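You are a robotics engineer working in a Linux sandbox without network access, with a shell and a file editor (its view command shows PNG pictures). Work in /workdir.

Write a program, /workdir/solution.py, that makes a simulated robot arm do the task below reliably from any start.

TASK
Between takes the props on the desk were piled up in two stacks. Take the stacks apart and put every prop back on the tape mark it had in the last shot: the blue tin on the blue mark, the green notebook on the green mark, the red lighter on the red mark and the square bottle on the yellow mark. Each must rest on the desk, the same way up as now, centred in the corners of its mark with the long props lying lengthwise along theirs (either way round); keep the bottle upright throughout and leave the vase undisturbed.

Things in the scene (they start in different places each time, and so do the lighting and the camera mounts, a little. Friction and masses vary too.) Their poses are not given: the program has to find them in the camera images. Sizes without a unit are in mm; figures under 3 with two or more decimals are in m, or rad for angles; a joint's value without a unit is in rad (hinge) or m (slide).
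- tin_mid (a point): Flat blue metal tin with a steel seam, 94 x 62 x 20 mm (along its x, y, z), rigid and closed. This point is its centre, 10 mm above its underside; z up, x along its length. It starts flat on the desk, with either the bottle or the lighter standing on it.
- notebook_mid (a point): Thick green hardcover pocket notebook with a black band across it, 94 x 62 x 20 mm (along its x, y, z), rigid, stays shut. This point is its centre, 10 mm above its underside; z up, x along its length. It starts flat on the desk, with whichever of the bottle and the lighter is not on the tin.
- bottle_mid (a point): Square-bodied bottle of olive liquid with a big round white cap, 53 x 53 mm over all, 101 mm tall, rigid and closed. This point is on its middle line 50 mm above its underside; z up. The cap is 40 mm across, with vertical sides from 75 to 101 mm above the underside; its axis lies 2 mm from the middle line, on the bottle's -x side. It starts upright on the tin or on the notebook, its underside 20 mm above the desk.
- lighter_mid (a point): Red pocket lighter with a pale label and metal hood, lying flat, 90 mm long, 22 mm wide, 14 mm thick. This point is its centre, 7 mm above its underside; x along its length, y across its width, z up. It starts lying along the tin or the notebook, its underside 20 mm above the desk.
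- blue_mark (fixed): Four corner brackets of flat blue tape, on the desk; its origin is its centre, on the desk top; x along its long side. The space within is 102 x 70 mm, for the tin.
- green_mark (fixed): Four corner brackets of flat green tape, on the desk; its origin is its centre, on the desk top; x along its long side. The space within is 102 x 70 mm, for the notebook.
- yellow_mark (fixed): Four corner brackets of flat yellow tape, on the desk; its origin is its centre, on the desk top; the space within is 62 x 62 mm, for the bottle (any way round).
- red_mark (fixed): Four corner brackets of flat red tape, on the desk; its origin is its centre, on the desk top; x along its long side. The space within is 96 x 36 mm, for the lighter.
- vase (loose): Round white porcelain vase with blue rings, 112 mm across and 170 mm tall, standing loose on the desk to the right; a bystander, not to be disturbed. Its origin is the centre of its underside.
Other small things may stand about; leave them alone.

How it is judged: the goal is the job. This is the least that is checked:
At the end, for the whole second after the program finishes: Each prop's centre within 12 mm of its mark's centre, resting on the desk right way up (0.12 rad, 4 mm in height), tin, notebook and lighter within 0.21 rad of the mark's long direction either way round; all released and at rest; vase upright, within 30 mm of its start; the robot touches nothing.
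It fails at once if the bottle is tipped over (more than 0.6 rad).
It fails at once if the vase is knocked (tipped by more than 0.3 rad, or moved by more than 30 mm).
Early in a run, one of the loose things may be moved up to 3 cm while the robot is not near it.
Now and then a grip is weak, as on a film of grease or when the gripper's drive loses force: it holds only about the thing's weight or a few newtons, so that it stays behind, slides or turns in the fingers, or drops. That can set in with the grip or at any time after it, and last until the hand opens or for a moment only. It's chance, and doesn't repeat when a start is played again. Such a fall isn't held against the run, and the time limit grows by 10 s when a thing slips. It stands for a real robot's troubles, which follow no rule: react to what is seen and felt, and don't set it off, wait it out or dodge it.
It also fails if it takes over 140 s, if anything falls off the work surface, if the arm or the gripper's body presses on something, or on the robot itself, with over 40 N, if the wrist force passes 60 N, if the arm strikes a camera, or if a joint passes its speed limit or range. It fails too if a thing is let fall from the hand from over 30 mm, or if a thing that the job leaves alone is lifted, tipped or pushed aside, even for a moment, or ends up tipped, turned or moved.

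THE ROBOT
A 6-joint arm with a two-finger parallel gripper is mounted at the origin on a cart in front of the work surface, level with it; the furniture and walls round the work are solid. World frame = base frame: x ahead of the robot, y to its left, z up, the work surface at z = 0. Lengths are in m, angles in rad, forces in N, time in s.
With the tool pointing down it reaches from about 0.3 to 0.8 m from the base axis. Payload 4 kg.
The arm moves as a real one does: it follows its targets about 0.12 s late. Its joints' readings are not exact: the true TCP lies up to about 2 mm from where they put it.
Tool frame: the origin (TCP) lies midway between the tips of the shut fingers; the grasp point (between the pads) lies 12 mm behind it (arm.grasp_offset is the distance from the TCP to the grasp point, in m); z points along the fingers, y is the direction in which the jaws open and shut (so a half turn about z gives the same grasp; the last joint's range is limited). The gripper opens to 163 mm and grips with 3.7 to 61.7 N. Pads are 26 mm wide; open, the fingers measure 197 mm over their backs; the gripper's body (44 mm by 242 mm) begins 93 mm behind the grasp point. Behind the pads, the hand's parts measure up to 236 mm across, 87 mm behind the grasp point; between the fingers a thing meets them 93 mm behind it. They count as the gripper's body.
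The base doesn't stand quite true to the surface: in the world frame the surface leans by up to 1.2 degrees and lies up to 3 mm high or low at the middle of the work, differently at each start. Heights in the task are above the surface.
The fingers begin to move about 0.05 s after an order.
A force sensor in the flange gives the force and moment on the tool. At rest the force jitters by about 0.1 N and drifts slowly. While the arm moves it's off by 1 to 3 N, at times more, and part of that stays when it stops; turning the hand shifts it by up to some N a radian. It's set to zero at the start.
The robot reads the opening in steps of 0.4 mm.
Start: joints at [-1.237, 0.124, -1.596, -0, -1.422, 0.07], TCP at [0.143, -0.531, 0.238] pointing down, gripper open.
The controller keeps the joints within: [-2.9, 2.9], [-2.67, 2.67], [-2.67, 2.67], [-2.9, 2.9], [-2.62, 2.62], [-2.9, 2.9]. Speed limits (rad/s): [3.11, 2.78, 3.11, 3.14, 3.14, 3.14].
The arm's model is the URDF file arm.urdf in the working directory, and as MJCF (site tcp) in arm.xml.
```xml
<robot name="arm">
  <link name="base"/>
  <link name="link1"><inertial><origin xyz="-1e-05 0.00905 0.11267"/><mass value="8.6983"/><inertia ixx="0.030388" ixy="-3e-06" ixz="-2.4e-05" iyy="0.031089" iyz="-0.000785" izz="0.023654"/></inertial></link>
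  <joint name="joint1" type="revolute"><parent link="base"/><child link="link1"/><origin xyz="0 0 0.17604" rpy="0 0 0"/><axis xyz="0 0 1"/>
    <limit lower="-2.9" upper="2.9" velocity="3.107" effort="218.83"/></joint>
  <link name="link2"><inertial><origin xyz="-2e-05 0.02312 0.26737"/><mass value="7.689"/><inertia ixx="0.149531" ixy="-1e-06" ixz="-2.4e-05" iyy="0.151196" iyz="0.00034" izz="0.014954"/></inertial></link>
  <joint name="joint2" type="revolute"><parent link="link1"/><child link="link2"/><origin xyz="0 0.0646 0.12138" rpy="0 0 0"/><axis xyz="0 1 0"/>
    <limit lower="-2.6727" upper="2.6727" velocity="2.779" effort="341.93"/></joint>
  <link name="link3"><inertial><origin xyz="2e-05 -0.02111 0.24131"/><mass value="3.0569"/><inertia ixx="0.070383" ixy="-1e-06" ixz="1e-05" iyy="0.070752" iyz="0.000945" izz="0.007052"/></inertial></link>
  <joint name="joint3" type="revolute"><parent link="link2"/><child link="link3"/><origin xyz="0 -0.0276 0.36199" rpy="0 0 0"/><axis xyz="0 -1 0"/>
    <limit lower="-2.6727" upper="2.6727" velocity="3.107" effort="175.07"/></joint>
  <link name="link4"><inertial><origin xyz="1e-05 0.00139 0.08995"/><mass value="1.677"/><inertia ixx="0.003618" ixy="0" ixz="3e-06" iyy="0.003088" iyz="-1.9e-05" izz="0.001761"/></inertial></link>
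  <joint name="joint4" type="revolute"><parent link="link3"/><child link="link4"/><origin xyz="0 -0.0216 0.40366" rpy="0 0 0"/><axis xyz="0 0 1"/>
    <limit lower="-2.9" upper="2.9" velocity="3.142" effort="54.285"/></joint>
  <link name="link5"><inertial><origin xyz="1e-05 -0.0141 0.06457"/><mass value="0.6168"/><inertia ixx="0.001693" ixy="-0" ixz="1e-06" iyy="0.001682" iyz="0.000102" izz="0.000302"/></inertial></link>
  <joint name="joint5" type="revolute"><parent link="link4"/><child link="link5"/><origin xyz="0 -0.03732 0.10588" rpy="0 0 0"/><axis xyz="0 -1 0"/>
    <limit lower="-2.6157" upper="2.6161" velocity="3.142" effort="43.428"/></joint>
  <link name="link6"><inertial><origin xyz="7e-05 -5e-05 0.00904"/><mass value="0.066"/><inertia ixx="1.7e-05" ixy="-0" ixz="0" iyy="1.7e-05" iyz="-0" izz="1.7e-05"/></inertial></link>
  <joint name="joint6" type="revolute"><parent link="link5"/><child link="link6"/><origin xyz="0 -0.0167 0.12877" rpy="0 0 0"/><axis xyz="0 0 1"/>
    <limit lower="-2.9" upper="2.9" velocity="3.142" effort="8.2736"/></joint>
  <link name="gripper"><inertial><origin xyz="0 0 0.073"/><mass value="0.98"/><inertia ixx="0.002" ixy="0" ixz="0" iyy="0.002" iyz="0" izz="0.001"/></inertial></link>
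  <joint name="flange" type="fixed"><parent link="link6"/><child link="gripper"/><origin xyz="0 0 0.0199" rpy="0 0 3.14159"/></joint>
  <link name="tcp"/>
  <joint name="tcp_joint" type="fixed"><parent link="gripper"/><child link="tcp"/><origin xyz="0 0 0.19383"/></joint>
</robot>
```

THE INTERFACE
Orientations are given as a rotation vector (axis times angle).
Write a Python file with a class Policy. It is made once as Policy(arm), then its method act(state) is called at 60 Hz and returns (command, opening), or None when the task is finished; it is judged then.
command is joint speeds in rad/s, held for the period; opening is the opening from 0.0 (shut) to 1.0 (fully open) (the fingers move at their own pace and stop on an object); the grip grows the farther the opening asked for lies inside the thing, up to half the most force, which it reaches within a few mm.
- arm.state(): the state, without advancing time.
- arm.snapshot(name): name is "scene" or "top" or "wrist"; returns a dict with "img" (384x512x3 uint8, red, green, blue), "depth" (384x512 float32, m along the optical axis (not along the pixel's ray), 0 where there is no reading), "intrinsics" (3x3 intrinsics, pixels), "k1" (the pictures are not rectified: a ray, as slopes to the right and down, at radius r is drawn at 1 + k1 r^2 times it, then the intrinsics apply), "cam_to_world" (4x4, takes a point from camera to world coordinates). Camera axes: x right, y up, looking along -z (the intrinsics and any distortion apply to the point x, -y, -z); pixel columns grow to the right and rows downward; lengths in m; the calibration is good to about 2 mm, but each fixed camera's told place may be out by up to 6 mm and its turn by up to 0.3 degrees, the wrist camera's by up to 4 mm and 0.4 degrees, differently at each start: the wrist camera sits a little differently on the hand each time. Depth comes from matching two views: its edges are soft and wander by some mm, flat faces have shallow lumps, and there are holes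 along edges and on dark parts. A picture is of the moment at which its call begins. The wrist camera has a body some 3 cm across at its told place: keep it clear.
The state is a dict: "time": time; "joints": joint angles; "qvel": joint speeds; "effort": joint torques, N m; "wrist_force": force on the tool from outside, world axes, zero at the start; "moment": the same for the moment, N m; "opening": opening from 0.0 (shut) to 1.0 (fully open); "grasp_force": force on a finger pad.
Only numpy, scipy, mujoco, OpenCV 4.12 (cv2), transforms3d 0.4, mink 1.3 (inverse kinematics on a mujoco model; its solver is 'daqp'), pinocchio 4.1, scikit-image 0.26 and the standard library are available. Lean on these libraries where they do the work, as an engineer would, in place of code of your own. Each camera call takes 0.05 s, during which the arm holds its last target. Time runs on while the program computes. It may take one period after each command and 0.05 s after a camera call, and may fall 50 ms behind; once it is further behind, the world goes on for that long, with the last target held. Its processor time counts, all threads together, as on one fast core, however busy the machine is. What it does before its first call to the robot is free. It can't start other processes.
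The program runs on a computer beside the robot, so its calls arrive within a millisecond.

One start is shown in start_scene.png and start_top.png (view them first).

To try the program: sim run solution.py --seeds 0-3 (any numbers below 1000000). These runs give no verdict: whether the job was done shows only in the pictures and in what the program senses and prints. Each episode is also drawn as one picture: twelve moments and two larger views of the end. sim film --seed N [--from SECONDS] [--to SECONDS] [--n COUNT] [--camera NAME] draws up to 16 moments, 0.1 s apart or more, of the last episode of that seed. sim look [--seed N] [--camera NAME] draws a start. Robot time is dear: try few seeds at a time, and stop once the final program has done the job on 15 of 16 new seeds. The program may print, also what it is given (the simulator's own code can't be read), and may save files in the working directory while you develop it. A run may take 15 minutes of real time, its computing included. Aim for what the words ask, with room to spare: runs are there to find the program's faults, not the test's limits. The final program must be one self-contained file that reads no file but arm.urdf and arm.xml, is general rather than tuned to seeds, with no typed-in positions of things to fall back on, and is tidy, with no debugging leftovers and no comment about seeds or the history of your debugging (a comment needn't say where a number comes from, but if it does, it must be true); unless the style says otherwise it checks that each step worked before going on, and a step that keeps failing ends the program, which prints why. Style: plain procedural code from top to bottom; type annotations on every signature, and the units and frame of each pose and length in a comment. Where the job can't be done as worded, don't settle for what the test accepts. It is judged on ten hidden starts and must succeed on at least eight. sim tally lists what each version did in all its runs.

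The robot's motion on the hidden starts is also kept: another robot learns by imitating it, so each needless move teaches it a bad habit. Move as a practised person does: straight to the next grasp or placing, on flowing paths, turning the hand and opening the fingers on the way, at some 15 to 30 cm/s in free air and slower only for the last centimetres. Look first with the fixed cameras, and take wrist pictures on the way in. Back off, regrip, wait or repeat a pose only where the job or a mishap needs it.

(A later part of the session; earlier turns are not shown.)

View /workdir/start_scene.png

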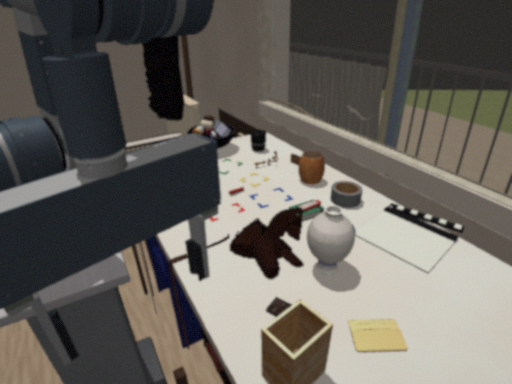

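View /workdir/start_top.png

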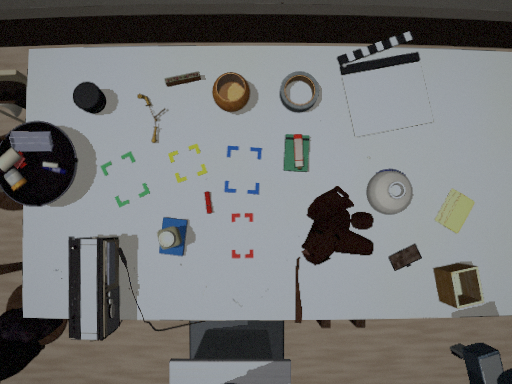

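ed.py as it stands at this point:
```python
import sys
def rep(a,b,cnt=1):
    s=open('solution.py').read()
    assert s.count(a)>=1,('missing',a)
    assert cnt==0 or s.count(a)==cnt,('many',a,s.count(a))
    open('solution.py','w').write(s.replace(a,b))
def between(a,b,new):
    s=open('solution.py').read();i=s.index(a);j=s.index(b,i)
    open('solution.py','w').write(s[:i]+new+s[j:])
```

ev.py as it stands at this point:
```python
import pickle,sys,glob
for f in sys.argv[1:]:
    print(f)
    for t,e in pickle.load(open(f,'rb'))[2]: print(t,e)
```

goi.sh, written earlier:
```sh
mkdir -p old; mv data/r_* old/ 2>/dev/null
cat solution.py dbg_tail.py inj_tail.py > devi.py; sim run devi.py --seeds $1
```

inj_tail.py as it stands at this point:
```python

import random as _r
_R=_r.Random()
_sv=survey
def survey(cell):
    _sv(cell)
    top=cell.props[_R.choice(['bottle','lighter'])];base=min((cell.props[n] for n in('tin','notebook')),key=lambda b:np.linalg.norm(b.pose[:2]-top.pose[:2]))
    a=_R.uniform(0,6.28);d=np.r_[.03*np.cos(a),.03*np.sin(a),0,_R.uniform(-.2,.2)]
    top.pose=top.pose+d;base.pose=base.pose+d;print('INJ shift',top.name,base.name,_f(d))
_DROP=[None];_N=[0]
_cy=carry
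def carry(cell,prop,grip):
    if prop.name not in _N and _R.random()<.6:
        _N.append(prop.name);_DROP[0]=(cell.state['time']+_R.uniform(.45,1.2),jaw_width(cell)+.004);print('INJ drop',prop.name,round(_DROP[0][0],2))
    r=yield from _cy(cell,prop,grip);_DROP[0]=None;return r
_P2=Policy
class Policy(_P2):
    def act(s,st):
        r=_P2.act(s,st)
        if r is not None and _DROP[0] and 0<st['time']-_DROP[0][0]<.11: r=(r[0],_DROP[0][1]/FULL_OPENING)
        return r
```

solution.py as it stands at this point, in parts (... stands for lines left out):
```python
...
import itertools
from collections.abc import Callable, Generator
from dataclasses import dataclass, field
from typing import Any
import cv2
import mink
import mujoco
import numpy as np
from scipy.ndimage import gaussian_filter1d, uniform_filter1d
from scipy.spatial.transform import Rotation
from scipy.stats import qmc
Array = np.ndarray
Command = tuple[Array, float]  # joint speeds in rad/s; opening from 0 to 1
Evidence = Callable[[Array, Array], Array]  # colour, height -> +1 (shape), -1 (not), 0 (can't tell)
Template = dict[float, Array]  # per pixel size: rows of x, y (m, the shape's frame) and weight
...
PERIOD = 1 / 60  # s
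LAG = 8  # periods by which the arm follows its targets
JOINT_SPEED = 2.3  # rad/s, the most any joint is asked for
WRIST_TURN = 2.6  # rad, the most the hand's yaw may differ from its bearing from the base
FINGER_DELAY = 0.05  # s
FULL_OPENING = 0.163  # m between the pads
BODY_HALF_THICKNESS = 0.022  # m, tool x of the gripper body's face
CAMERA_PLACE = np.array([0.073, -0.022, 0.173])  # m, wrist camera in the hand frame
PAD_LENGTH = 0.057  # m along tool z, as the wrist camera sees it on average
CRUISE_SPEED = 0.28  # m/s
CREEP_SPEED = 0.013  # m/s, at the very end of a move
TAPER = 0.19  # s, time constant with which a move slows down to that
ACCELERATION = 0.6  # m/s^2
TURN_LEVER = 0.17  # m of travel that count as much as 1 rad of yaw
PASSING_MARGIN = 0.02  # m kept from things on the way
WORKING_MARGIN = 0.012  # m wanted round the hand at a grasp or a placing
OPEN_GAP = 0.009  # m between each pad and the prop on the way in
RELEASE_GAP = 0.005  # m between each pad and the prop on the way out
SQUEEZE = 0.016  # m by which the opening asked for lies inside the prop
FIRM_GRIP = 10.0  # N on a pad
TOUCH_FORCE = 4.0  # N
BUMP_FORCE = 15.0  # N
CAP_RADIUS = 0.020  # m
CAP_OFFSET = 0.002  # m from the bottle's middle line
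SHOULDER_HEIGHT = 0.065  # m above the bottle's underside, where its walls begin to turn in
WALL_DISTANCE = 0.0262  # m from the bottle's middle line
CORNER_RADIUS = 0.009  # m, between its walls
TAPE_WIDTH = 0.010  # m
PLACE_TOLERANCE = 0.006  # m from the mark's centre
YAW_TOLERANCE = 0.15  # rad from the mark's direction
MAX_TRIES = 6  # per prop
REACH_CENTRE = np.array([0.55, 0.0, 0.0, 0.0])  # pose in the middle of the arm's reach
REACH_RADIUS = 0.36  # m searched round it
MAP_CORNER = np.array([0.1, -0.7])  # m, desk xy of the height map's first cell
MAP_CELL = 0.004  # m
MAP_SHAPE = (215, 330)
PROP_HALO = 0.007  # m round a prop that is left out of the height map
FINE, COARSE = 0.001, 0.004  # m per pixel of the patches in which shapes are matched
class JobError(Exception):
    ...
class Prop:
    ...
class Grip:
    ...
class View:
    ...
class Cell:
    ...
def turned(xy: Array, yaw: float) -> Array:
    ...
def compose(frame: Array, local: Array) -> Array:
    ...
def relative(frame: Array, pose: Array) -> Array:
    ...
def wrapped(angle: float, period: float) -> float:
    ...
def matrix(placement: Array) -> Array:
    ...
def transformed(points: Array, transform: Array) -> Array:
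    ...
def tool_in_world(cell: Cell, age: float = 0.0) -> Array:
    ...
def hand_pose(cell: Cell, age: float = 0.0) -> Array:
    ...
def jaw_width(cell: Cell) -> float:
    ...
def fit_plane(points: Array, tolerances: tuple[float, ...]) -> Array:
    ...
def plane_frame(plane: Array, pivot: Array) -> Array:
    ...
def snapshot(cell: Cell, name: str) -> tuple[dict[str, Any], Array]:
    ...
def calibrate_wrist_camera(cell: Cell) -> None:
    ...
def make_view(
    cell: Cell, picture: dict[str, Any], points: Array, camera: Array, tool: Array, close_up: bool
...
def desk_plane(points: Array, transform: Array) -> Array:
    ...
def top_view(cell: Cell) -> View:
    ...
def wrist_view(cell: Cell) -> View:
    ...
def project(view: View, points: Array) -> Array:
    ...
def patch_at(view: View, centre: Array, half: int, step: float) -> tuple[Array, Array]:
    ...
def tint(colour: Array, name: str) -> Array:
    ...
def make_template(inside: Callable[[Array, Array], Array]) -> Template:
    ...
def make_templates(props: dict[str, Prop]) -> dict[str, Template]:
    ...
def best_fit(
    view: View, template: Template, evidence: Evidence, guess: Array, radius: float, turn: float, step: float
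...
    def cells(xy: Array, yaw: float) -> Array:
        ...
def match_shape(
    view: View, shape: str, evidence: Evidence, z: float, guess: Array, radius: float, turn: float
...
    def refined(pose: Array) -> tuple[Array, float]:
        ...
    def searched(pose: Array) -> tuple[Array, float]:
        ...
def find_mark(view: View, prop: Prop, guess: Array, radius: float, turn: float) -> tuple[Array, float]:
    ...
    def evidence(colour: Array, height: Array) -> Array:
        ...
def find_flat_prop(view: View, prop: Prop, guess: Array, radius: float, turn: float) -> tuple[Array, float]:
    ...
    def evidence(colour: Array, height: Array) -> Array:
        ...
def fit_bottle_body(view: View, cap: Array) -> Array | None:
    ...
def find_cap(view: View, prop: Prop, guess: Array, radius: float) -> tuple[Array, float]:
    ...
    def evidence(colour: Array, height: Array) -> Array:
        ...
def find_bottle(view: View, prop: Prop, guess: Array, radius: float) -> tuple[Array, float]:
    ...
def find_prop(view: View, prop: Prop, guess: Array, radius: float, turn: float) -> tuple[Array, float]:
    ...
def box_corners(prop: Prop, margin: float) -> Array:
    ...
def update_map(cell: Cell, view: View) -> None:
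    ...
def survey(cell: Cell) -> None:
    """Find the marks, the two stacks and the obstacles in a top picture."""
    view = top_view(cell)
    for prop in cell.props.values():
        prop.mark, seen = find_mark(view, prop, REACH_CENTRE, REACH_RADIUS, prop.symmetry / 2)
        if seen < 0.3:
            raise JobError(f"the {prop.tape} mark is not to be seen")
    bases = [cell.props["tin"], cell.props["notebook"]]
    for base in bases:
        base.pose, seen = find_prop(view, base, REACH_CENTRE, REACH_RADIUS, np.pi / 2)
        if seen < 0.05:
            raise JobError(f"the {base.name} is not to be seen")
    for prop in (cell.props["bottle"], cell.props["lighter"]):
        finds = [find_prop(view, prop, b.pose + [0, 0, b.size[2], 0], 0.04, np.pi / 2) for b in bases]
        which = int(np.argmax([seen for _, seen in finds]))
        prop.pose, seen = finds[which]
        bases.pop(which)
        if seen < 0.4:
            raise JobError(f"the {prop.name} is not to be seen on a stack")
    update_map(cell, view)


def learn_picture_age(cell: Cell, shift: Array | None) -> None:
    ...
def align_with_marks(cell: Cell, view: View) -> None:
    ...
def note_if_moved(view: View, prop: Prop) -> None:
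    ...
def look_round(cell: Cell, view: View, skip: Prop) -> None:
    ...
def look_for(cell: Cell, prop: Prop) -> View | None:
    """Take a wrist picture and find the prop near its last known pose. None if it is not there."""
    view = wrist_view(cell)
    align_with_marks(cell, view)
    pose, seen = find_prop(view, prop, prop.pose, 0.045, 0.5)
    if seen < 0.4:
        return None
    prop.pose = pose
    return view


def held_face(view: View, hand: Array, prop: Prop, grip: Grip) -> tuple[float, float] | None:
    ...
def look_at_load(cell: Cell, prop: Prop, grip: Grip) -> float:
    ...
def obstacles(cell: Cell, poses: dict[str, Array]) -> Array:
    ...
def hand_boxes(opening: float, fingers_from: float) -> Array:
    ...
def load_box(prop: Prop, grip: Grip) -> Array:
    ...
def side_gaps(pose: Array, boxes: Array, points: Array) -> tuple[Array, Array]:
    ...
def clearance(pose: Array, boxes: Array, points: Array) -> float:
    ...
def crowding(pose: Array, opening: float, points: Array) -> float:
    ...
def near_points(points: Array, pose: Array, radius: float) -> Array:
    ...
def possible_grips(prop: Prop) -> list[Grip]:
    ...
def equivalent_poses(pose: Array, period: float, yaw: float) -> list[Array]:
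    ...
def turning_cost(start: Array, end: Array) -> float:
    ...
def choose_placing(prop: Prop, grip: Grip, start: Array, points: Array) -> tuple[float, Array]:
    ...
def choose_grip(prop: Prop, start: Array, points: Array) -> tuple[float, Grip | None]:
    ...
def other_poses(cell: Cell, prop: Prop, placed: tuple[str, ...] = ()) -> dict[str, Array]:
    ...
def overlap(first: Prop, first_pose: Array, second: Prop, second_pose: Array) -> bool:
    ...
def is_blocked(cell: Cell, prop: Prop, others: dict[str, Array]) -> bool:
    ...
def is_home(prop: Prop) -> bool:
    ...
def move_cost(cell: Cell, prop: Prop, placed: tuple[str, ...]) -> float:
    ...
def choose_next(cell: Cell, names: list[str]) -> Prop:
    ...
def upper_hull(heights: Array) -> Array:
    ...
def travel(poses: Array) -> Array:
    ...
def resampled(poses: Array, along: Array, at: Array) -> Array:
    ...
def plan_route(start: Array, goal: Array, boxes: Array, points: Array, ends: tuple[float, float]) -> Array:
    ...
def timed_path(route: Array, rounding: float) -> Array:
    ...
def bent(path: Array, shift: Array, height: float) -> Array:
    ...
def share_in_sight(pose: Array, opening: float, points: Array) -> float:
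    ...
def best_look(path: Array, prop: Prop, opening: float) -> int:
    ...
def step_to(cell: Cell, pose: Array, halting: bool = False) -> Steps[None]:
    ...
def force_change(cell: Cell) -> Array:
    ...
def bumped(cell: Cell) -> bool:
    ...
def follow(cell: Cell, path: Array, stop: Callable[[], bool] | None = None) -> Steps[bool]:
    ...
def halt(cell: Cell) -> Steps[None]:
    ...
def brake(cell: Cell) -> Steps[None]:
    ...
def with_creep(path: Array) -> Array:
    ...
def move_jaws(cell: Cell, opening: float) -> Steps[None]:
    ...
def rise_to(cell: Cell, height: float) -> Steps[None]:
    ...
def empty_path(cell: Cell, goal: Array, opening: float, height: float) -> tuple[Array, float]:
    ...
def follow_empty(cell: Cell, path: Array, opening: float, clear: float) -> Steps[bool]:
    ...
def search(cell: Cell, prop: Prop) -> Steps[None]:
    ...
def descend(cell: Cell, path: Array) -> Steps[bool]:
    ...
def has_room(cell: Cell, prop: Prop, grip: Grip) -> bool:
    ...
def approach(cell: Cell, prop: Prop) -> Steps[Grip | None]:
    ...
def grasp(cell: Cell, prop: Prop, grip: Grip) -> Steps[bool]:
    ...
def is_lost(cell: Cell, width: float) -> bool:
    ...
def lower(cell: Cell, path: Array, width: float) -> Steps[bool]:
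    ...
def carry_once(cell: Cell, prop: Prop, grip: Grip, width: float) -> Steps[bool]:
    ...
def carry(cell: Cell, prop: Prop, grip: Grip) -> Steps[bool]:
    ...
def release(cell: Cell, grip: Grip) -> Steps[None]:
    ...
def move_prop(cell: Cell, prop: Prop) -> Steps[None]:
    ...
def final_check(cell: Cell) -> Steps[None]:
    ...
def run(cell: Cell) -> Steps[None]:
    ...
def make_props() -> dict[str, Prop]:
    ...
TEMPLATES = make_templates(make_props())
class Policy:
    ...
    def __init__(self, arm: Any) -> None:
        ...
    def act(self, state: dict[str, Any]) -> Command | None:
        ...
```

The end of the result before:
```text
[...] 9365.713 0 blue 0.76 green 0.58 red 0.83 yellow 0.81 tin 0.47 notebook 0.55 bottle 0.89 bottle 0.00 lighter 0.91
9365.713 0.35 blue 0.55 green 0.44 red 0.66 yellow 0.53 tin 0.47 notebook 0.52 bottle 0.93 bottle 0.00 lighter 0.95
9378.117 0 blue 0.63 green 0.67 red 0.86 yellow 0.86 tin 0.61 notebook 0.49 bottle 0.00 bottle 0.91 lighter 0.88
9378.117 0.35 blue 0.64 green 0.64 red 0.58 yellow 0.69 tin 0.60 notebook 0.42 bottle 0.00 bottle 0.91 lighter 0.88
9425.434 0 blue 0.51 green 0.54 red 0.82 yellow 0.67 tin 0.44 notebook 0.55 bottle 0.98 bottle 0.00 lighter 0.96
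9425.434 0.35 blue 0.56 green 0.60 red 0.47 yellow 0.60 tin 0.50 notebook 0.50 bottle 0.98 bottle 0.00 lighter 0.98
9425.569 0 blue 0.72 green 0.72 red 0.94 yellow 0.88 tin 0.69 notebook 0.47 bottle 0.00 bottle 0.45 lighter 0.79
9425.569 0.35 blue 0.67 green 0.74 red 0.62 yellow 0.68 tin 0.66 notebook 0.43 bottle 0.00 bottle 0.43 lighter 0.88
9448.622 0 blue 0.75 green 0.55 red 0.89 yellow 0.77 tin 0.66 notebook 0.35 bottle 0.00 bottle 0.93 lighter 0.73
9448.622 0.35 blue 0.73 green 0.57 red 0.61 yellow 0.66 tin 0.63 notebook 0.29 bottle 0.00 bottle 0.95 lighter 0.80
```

```bash
cd /workdir && cat > e.py <<'EOF'
from ed import *
rep("""        if seen < 0.4:
            raise JobError(f"the {prop.name} is not to be seen on a stack")""","""        if seen < 0.2:
            raise JobError(f"the {prop.name} is not to be seen on a stack")""")
EOF
python e.py; sed -i "s/if prop.name not in _N and _R.random()<.6:/if prop.name not in _N and _R.random()<(1 if prop.name in('bottle','lighter') else .4):/" inj_tail.py; sh goi.sh 31,35,36
```

```text
seed 31: ran (9.21 s, 0.16 s of it while the program computed)
  peaks (forces smoothed over 0.04 s; joint_speed as a share of its limit): {'wrist_N': 1.82, 'joint_speed': 0.24}
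  printed:
    [0.0] INJ shift lighter notebook [-2.9, -29.9, 0.0, 0.8]
    [3.81] The notebook has been moved.
    [3.81] The lighter has been moved.
    [4.94] INJ drop bottle 5.54
    [5.91] The bottle slipped out of the fingers.
    [7.72] Stopping: the bottle is not to be found the right way up.
    data/r_1799220056.498.pkl
    final tin [4.3, 289.8, 0.0, -26.8] notebook [8.5, 159.9, 0.0, 4.9] lighter [-167.0, 7.2, 18.8, -22.6] bottle [-36.8, 328.5, 20.0, 2.4]
seed 35: ran (20.47 s, 0.14 s of it while the program computed)
  peaks (forces smoothed over 0.04 s; joint_speed as a share of its limit): {'wrist_N': 2.66, 'joint_speed': 0.46}
  printed:
    [0.0] INJ shift bottle tin [10.3, 28.2, 0.0, 5.2]
    [3.84] INJ drop lighter 4.51
    [4.88] The lighter slipped out of the fingers.
    [15.82] INJ drop bottle 16.78
    [17.14] The bottle slipped out of the fingers.
    [18.99] Stopping: the bottle is not to be found the right way up.
    data/r_1799220083.342.pkl
    final tin [-36.1, 482.4, 0.0, 44.6] notebook [0.7, 3.0, 0.0, 0.0] lighter [-0.1, 0.0, 0.0, -0.3] bottle [4.6, 113.2, 20.0, -12.1]
seed 36: ran (8.24 s, 0.14 s of it while the program computed)
  peaks (forces smoothed over 0.04 s; joint_speed as a share of its limit): {'wrist_N': 6.86, 'joint_speed': 0.33}
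  printed:
    [0.0] INJ shift lighter notebook [27.5, -11.9, 0.0, -2.0]
    [3.89] INJ drop bottle 4.54
    [4.91] The bottle slipped out of the fingers.
    [6.76] Stopping: the bottle is not to be found the right way up.
    data/r_1799220056.470.pkl
    final tin [37.3, -296.7, 0.0, -0.8] notebook [-152.4, 146.6, 0.0, 28.1] lighter [-126.3, -138.6, 20.0, 11.1] bottle [120.3, -78.3, 20.0, -8.2]
seed 31 drawn, picture: /workdir/pics/film_41_31.png
seed 35 drawn, picture: /workdir/pics/film_41_35.png
seed 36 drawn, picture: /workdir/pics/film_41_36.png
3 run
```

View /workdir/pics/film_41_31.png

View /workdir/pics/film_41_35.png

View /workdir/pics/film_41_36.png

```bash
cd /workdir && sim tally | tail -3; cat tr.py; for f in data/r_*; do echo $f; python ev.py $f | tail -8; done
```

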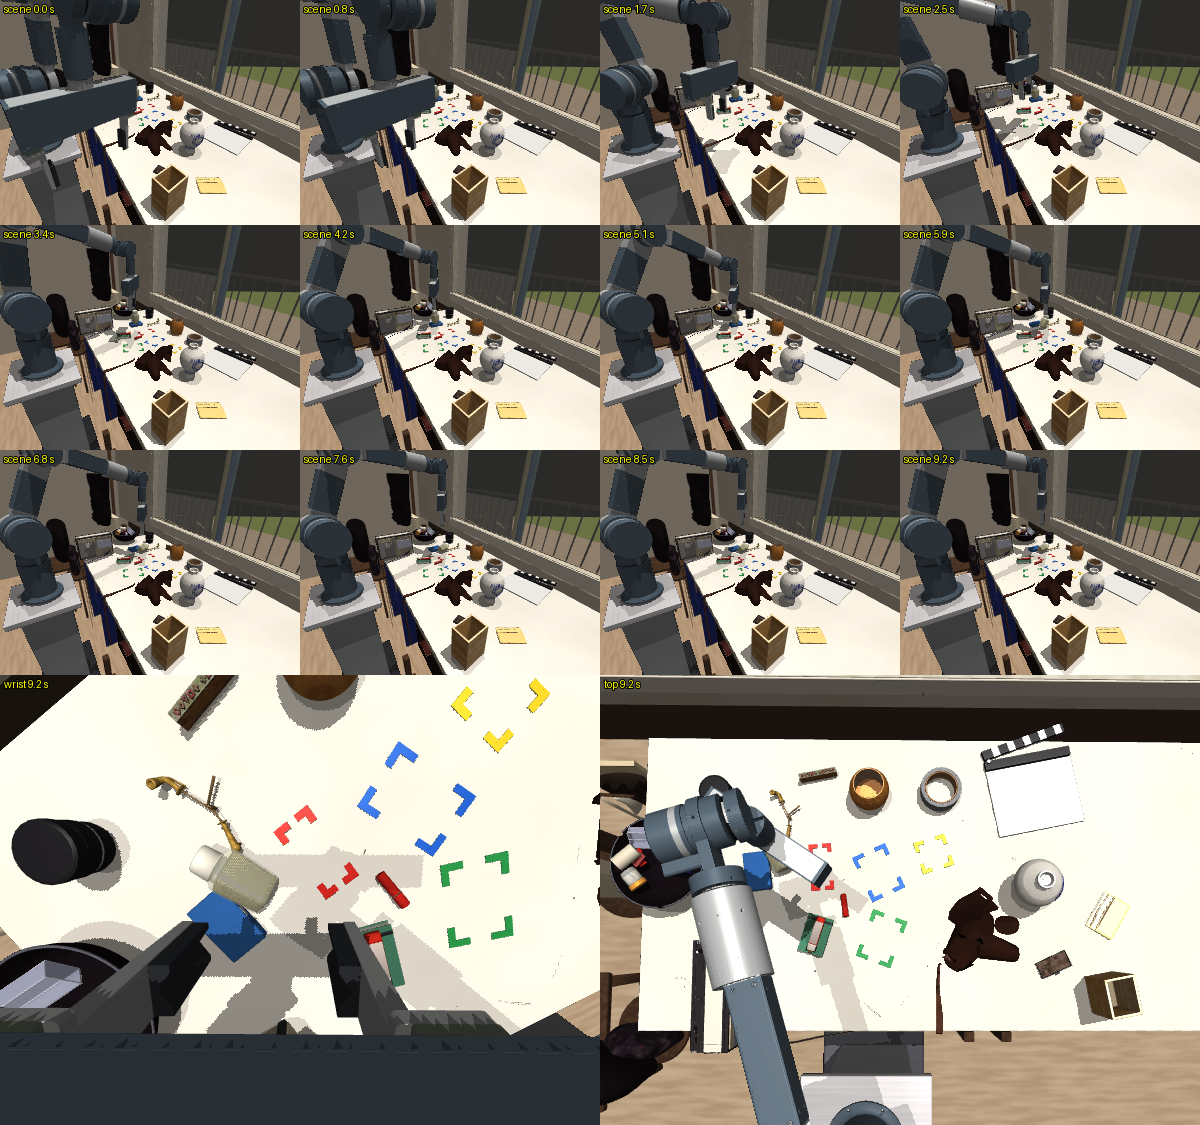

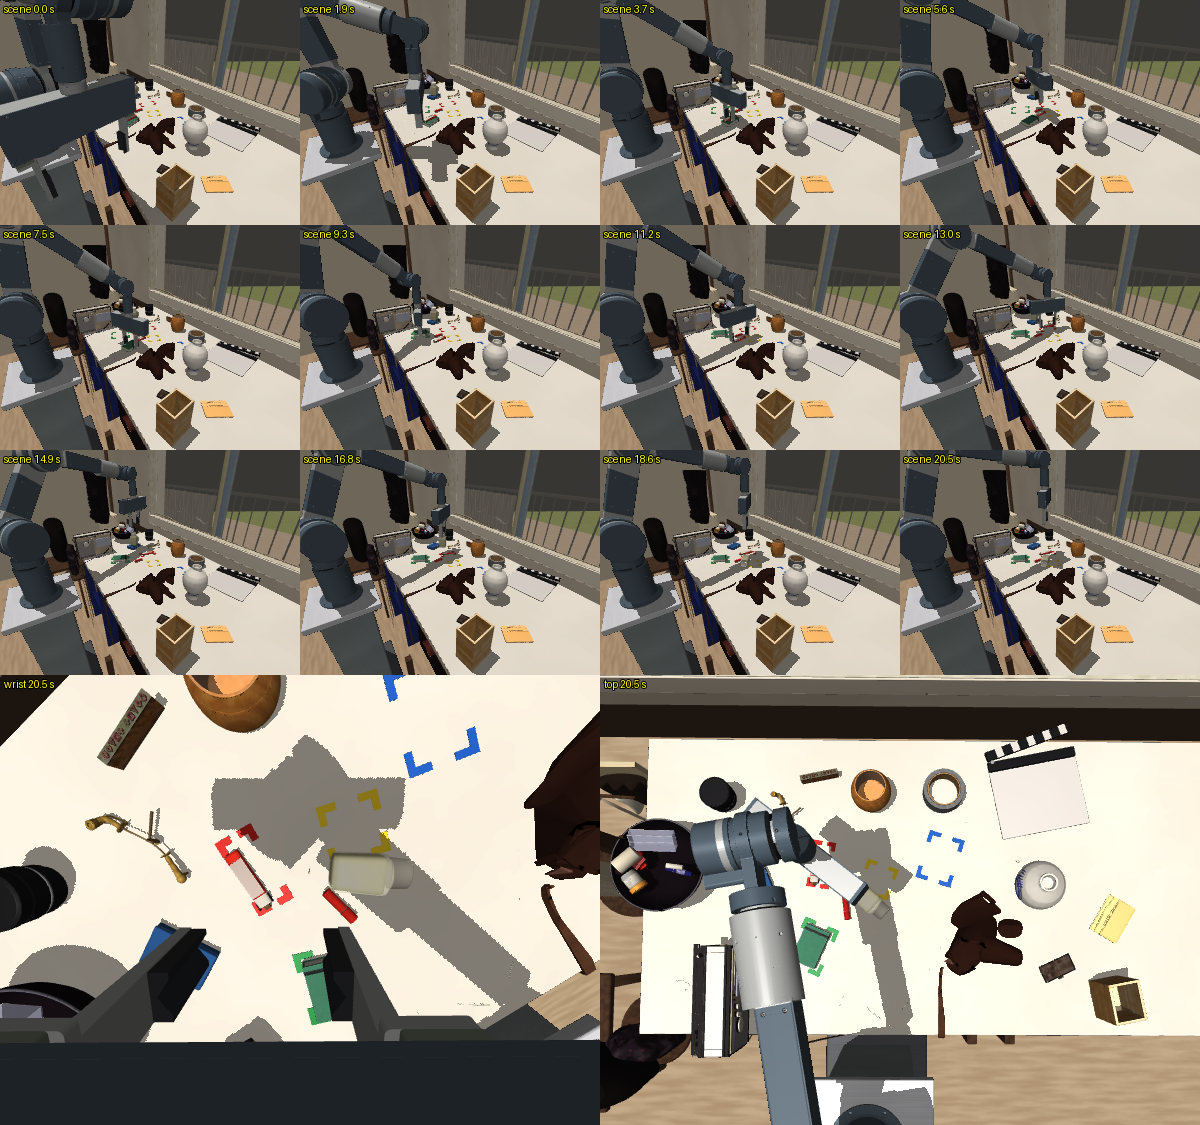

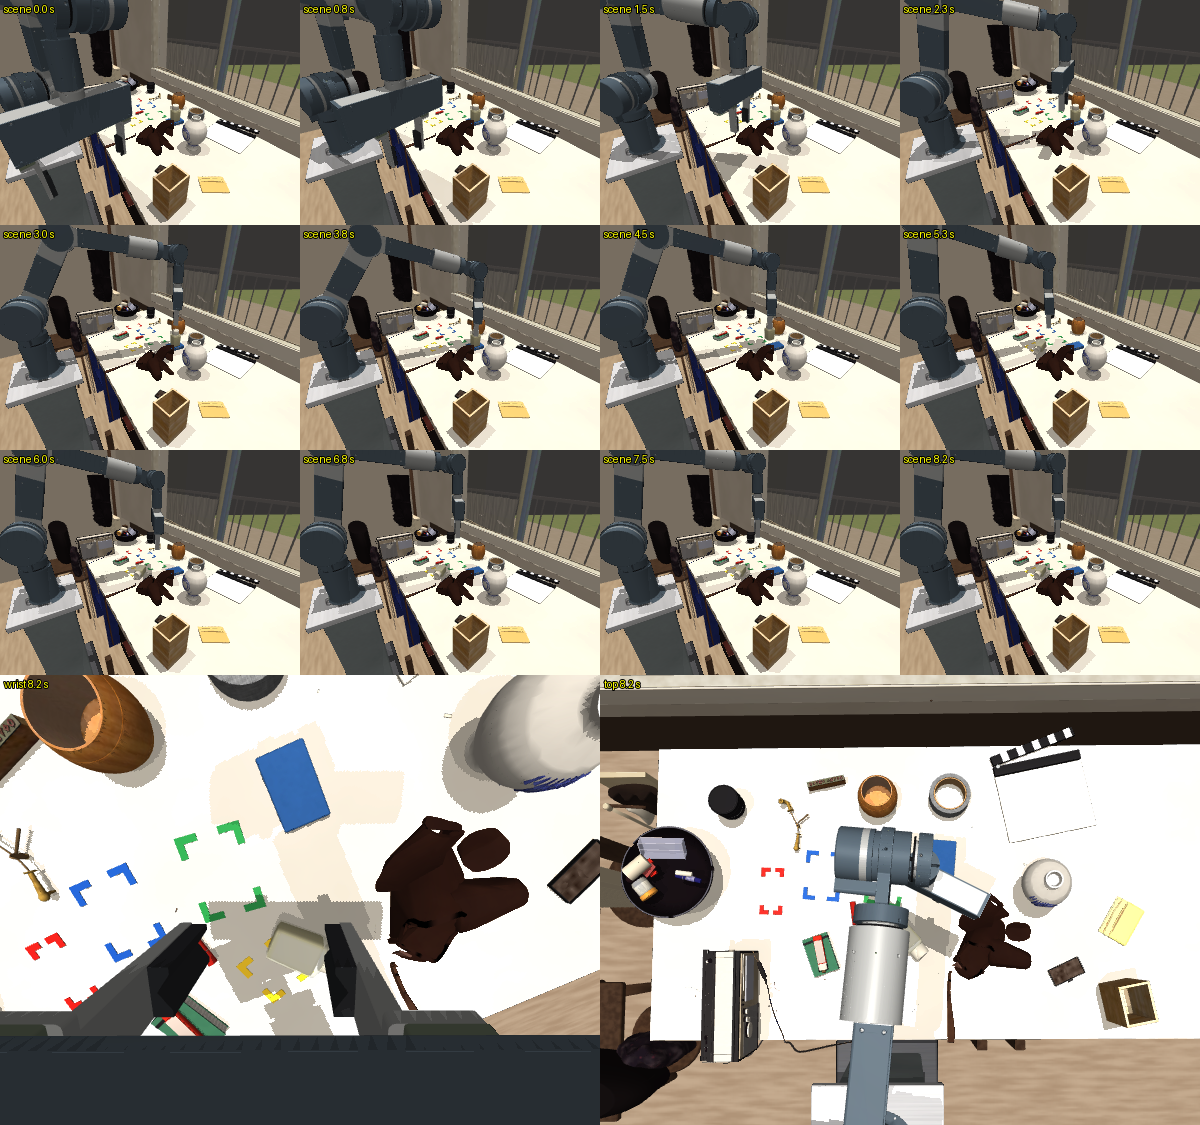

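```text
version 9, devi.py: 6 runs, on seeds 30-35; peak wrist force 15 N, highest fall 62 mm, largest shift of a thing to be left alone 0 mm
version 10, devi.py: 3 runs, on seeds 31,35-36; peak wrist force 7 N, highest fall 40 mm, largest shift of a thing to be left alone 0 mm
The program as it stands hasn't run.
from ex2 import *
import sys,solution as S
np.set_printoptions(precision=1,suppress=True,linewidth=170)
pics,log,ev,H=pickle.load(open(sys.argv[1],'rb'));t0,t1=float(sys.argv[2]),float(sys.argv[3]);k=int(sys.argv[4]) if len(sys.argv)>4 else 1
for st,pose,op,dt in [l for l in log if t0<=l[0]['time']<=t1][::k]:
    desk=[p[3] for p in pics if p[2]['time']<=st['time']][-1]
    x=(np.linalg.inv(S.matrix(desk))@fk(st['joints']))[:3,3]
    print('%.2f'%st['time'],pose*[1000,1000,1000,57.3],x*1000,st['wrist_force'],st['moment']*100,'w %.1f/%.1f F %.1f'%(st['opening']*163,op*1000,st['grasp_force']),'%.0fms'%(dt*1000))
data/r_1799220056.470.pkl
0.0 INJ shift lighter notebook [27.5, -11.9, 0.0, -2.0]
2.69    find bottle [692.0, -160.9, 20.0, -2.0] d [5.6, 5.9, 0.0, 3.1] seen 0.93 tomark 
2.69    find tin [693.5, -160.5, 0.0, -4.1] d [4.1, 3.5, 0.0, 0.9] seen 0.46 tomark 
3.73    find bottle [692.6, -161.3, 20.0, -0.2] d [0.6, -0.5, 0.0, 1.7] seen 0.89 tomark 
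3.89 grasp bottle True w 39.7 F 31.3 [-1.5, -0.8, 79.0, -34.9] rel [-1.9, -1.3, 79.0, -34.9]
3.89 INJ drop bottle 4.54
4.91 The bottle slipped out of the fingers.
6.76 Stopping: the bottle is not to be found the right way up.
data/r_1799220056.498.pkl
3.81 The notebook has been moved.
3.81    find lighter [498.9, 125.1, 18.8, -17.2] d [5.9, 29.2, -1.2, -0.0] seen 0.80 tomark 
3.81 The lighter has been moved.
4.78    find bottle [649.7, 268.6, 20.0, 20.2] d [0.9, 0.6, 0.0, 3.1] seen 0.86 tomark 
4.94 grasp bottle True w 39.7 F 30.8 [-0.6, -1.3, 80.1, -52.0] rel [-1.1, -1.6, 80.1, -52.0]
4.94 INJ drop bottle 5.54
5.91 The bottle slipped out of the fingers.
7.72 Stopping: the bottle is not to be found the right way up.
data/r_1799220083.342.pkl
14.71    find bottle [641.1, 282.8, 20.0, 37.9] d [-8.4, -22.7, 0.0, 10.4] seen 0.93 tomark 
14.71    find lighter [667.6, 122.3, 0.0, -8.0] d [-0.6, 0.9, 0.0, 0.2] seen 0.79 tomark [-0.7, 1.0, 0.0, -0.1]
15.66    find bottle [641.2, 283.7, 20.0, 37.8] d [0.1, 0.8, 0.0, -0.1] seen 0.83 tomark 
15.82 grasp bottle True w 39.7 F 30.4 [-1.2, -2.0, 80.0, -100.4] rel [-1.8, -1.9, 80.0, -100.4]
15.82 INJ drop bottle 16.78
17.14 The bottle slipped out of the fingers.
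18.99    find bottle [821.1, 15.7, 0.0, 58.6] d [183.1, -78.5, 0.0, 0.0] seen 0.30 tomark 
18.99 Stopping: the bottle is not to be found the right way up.
```

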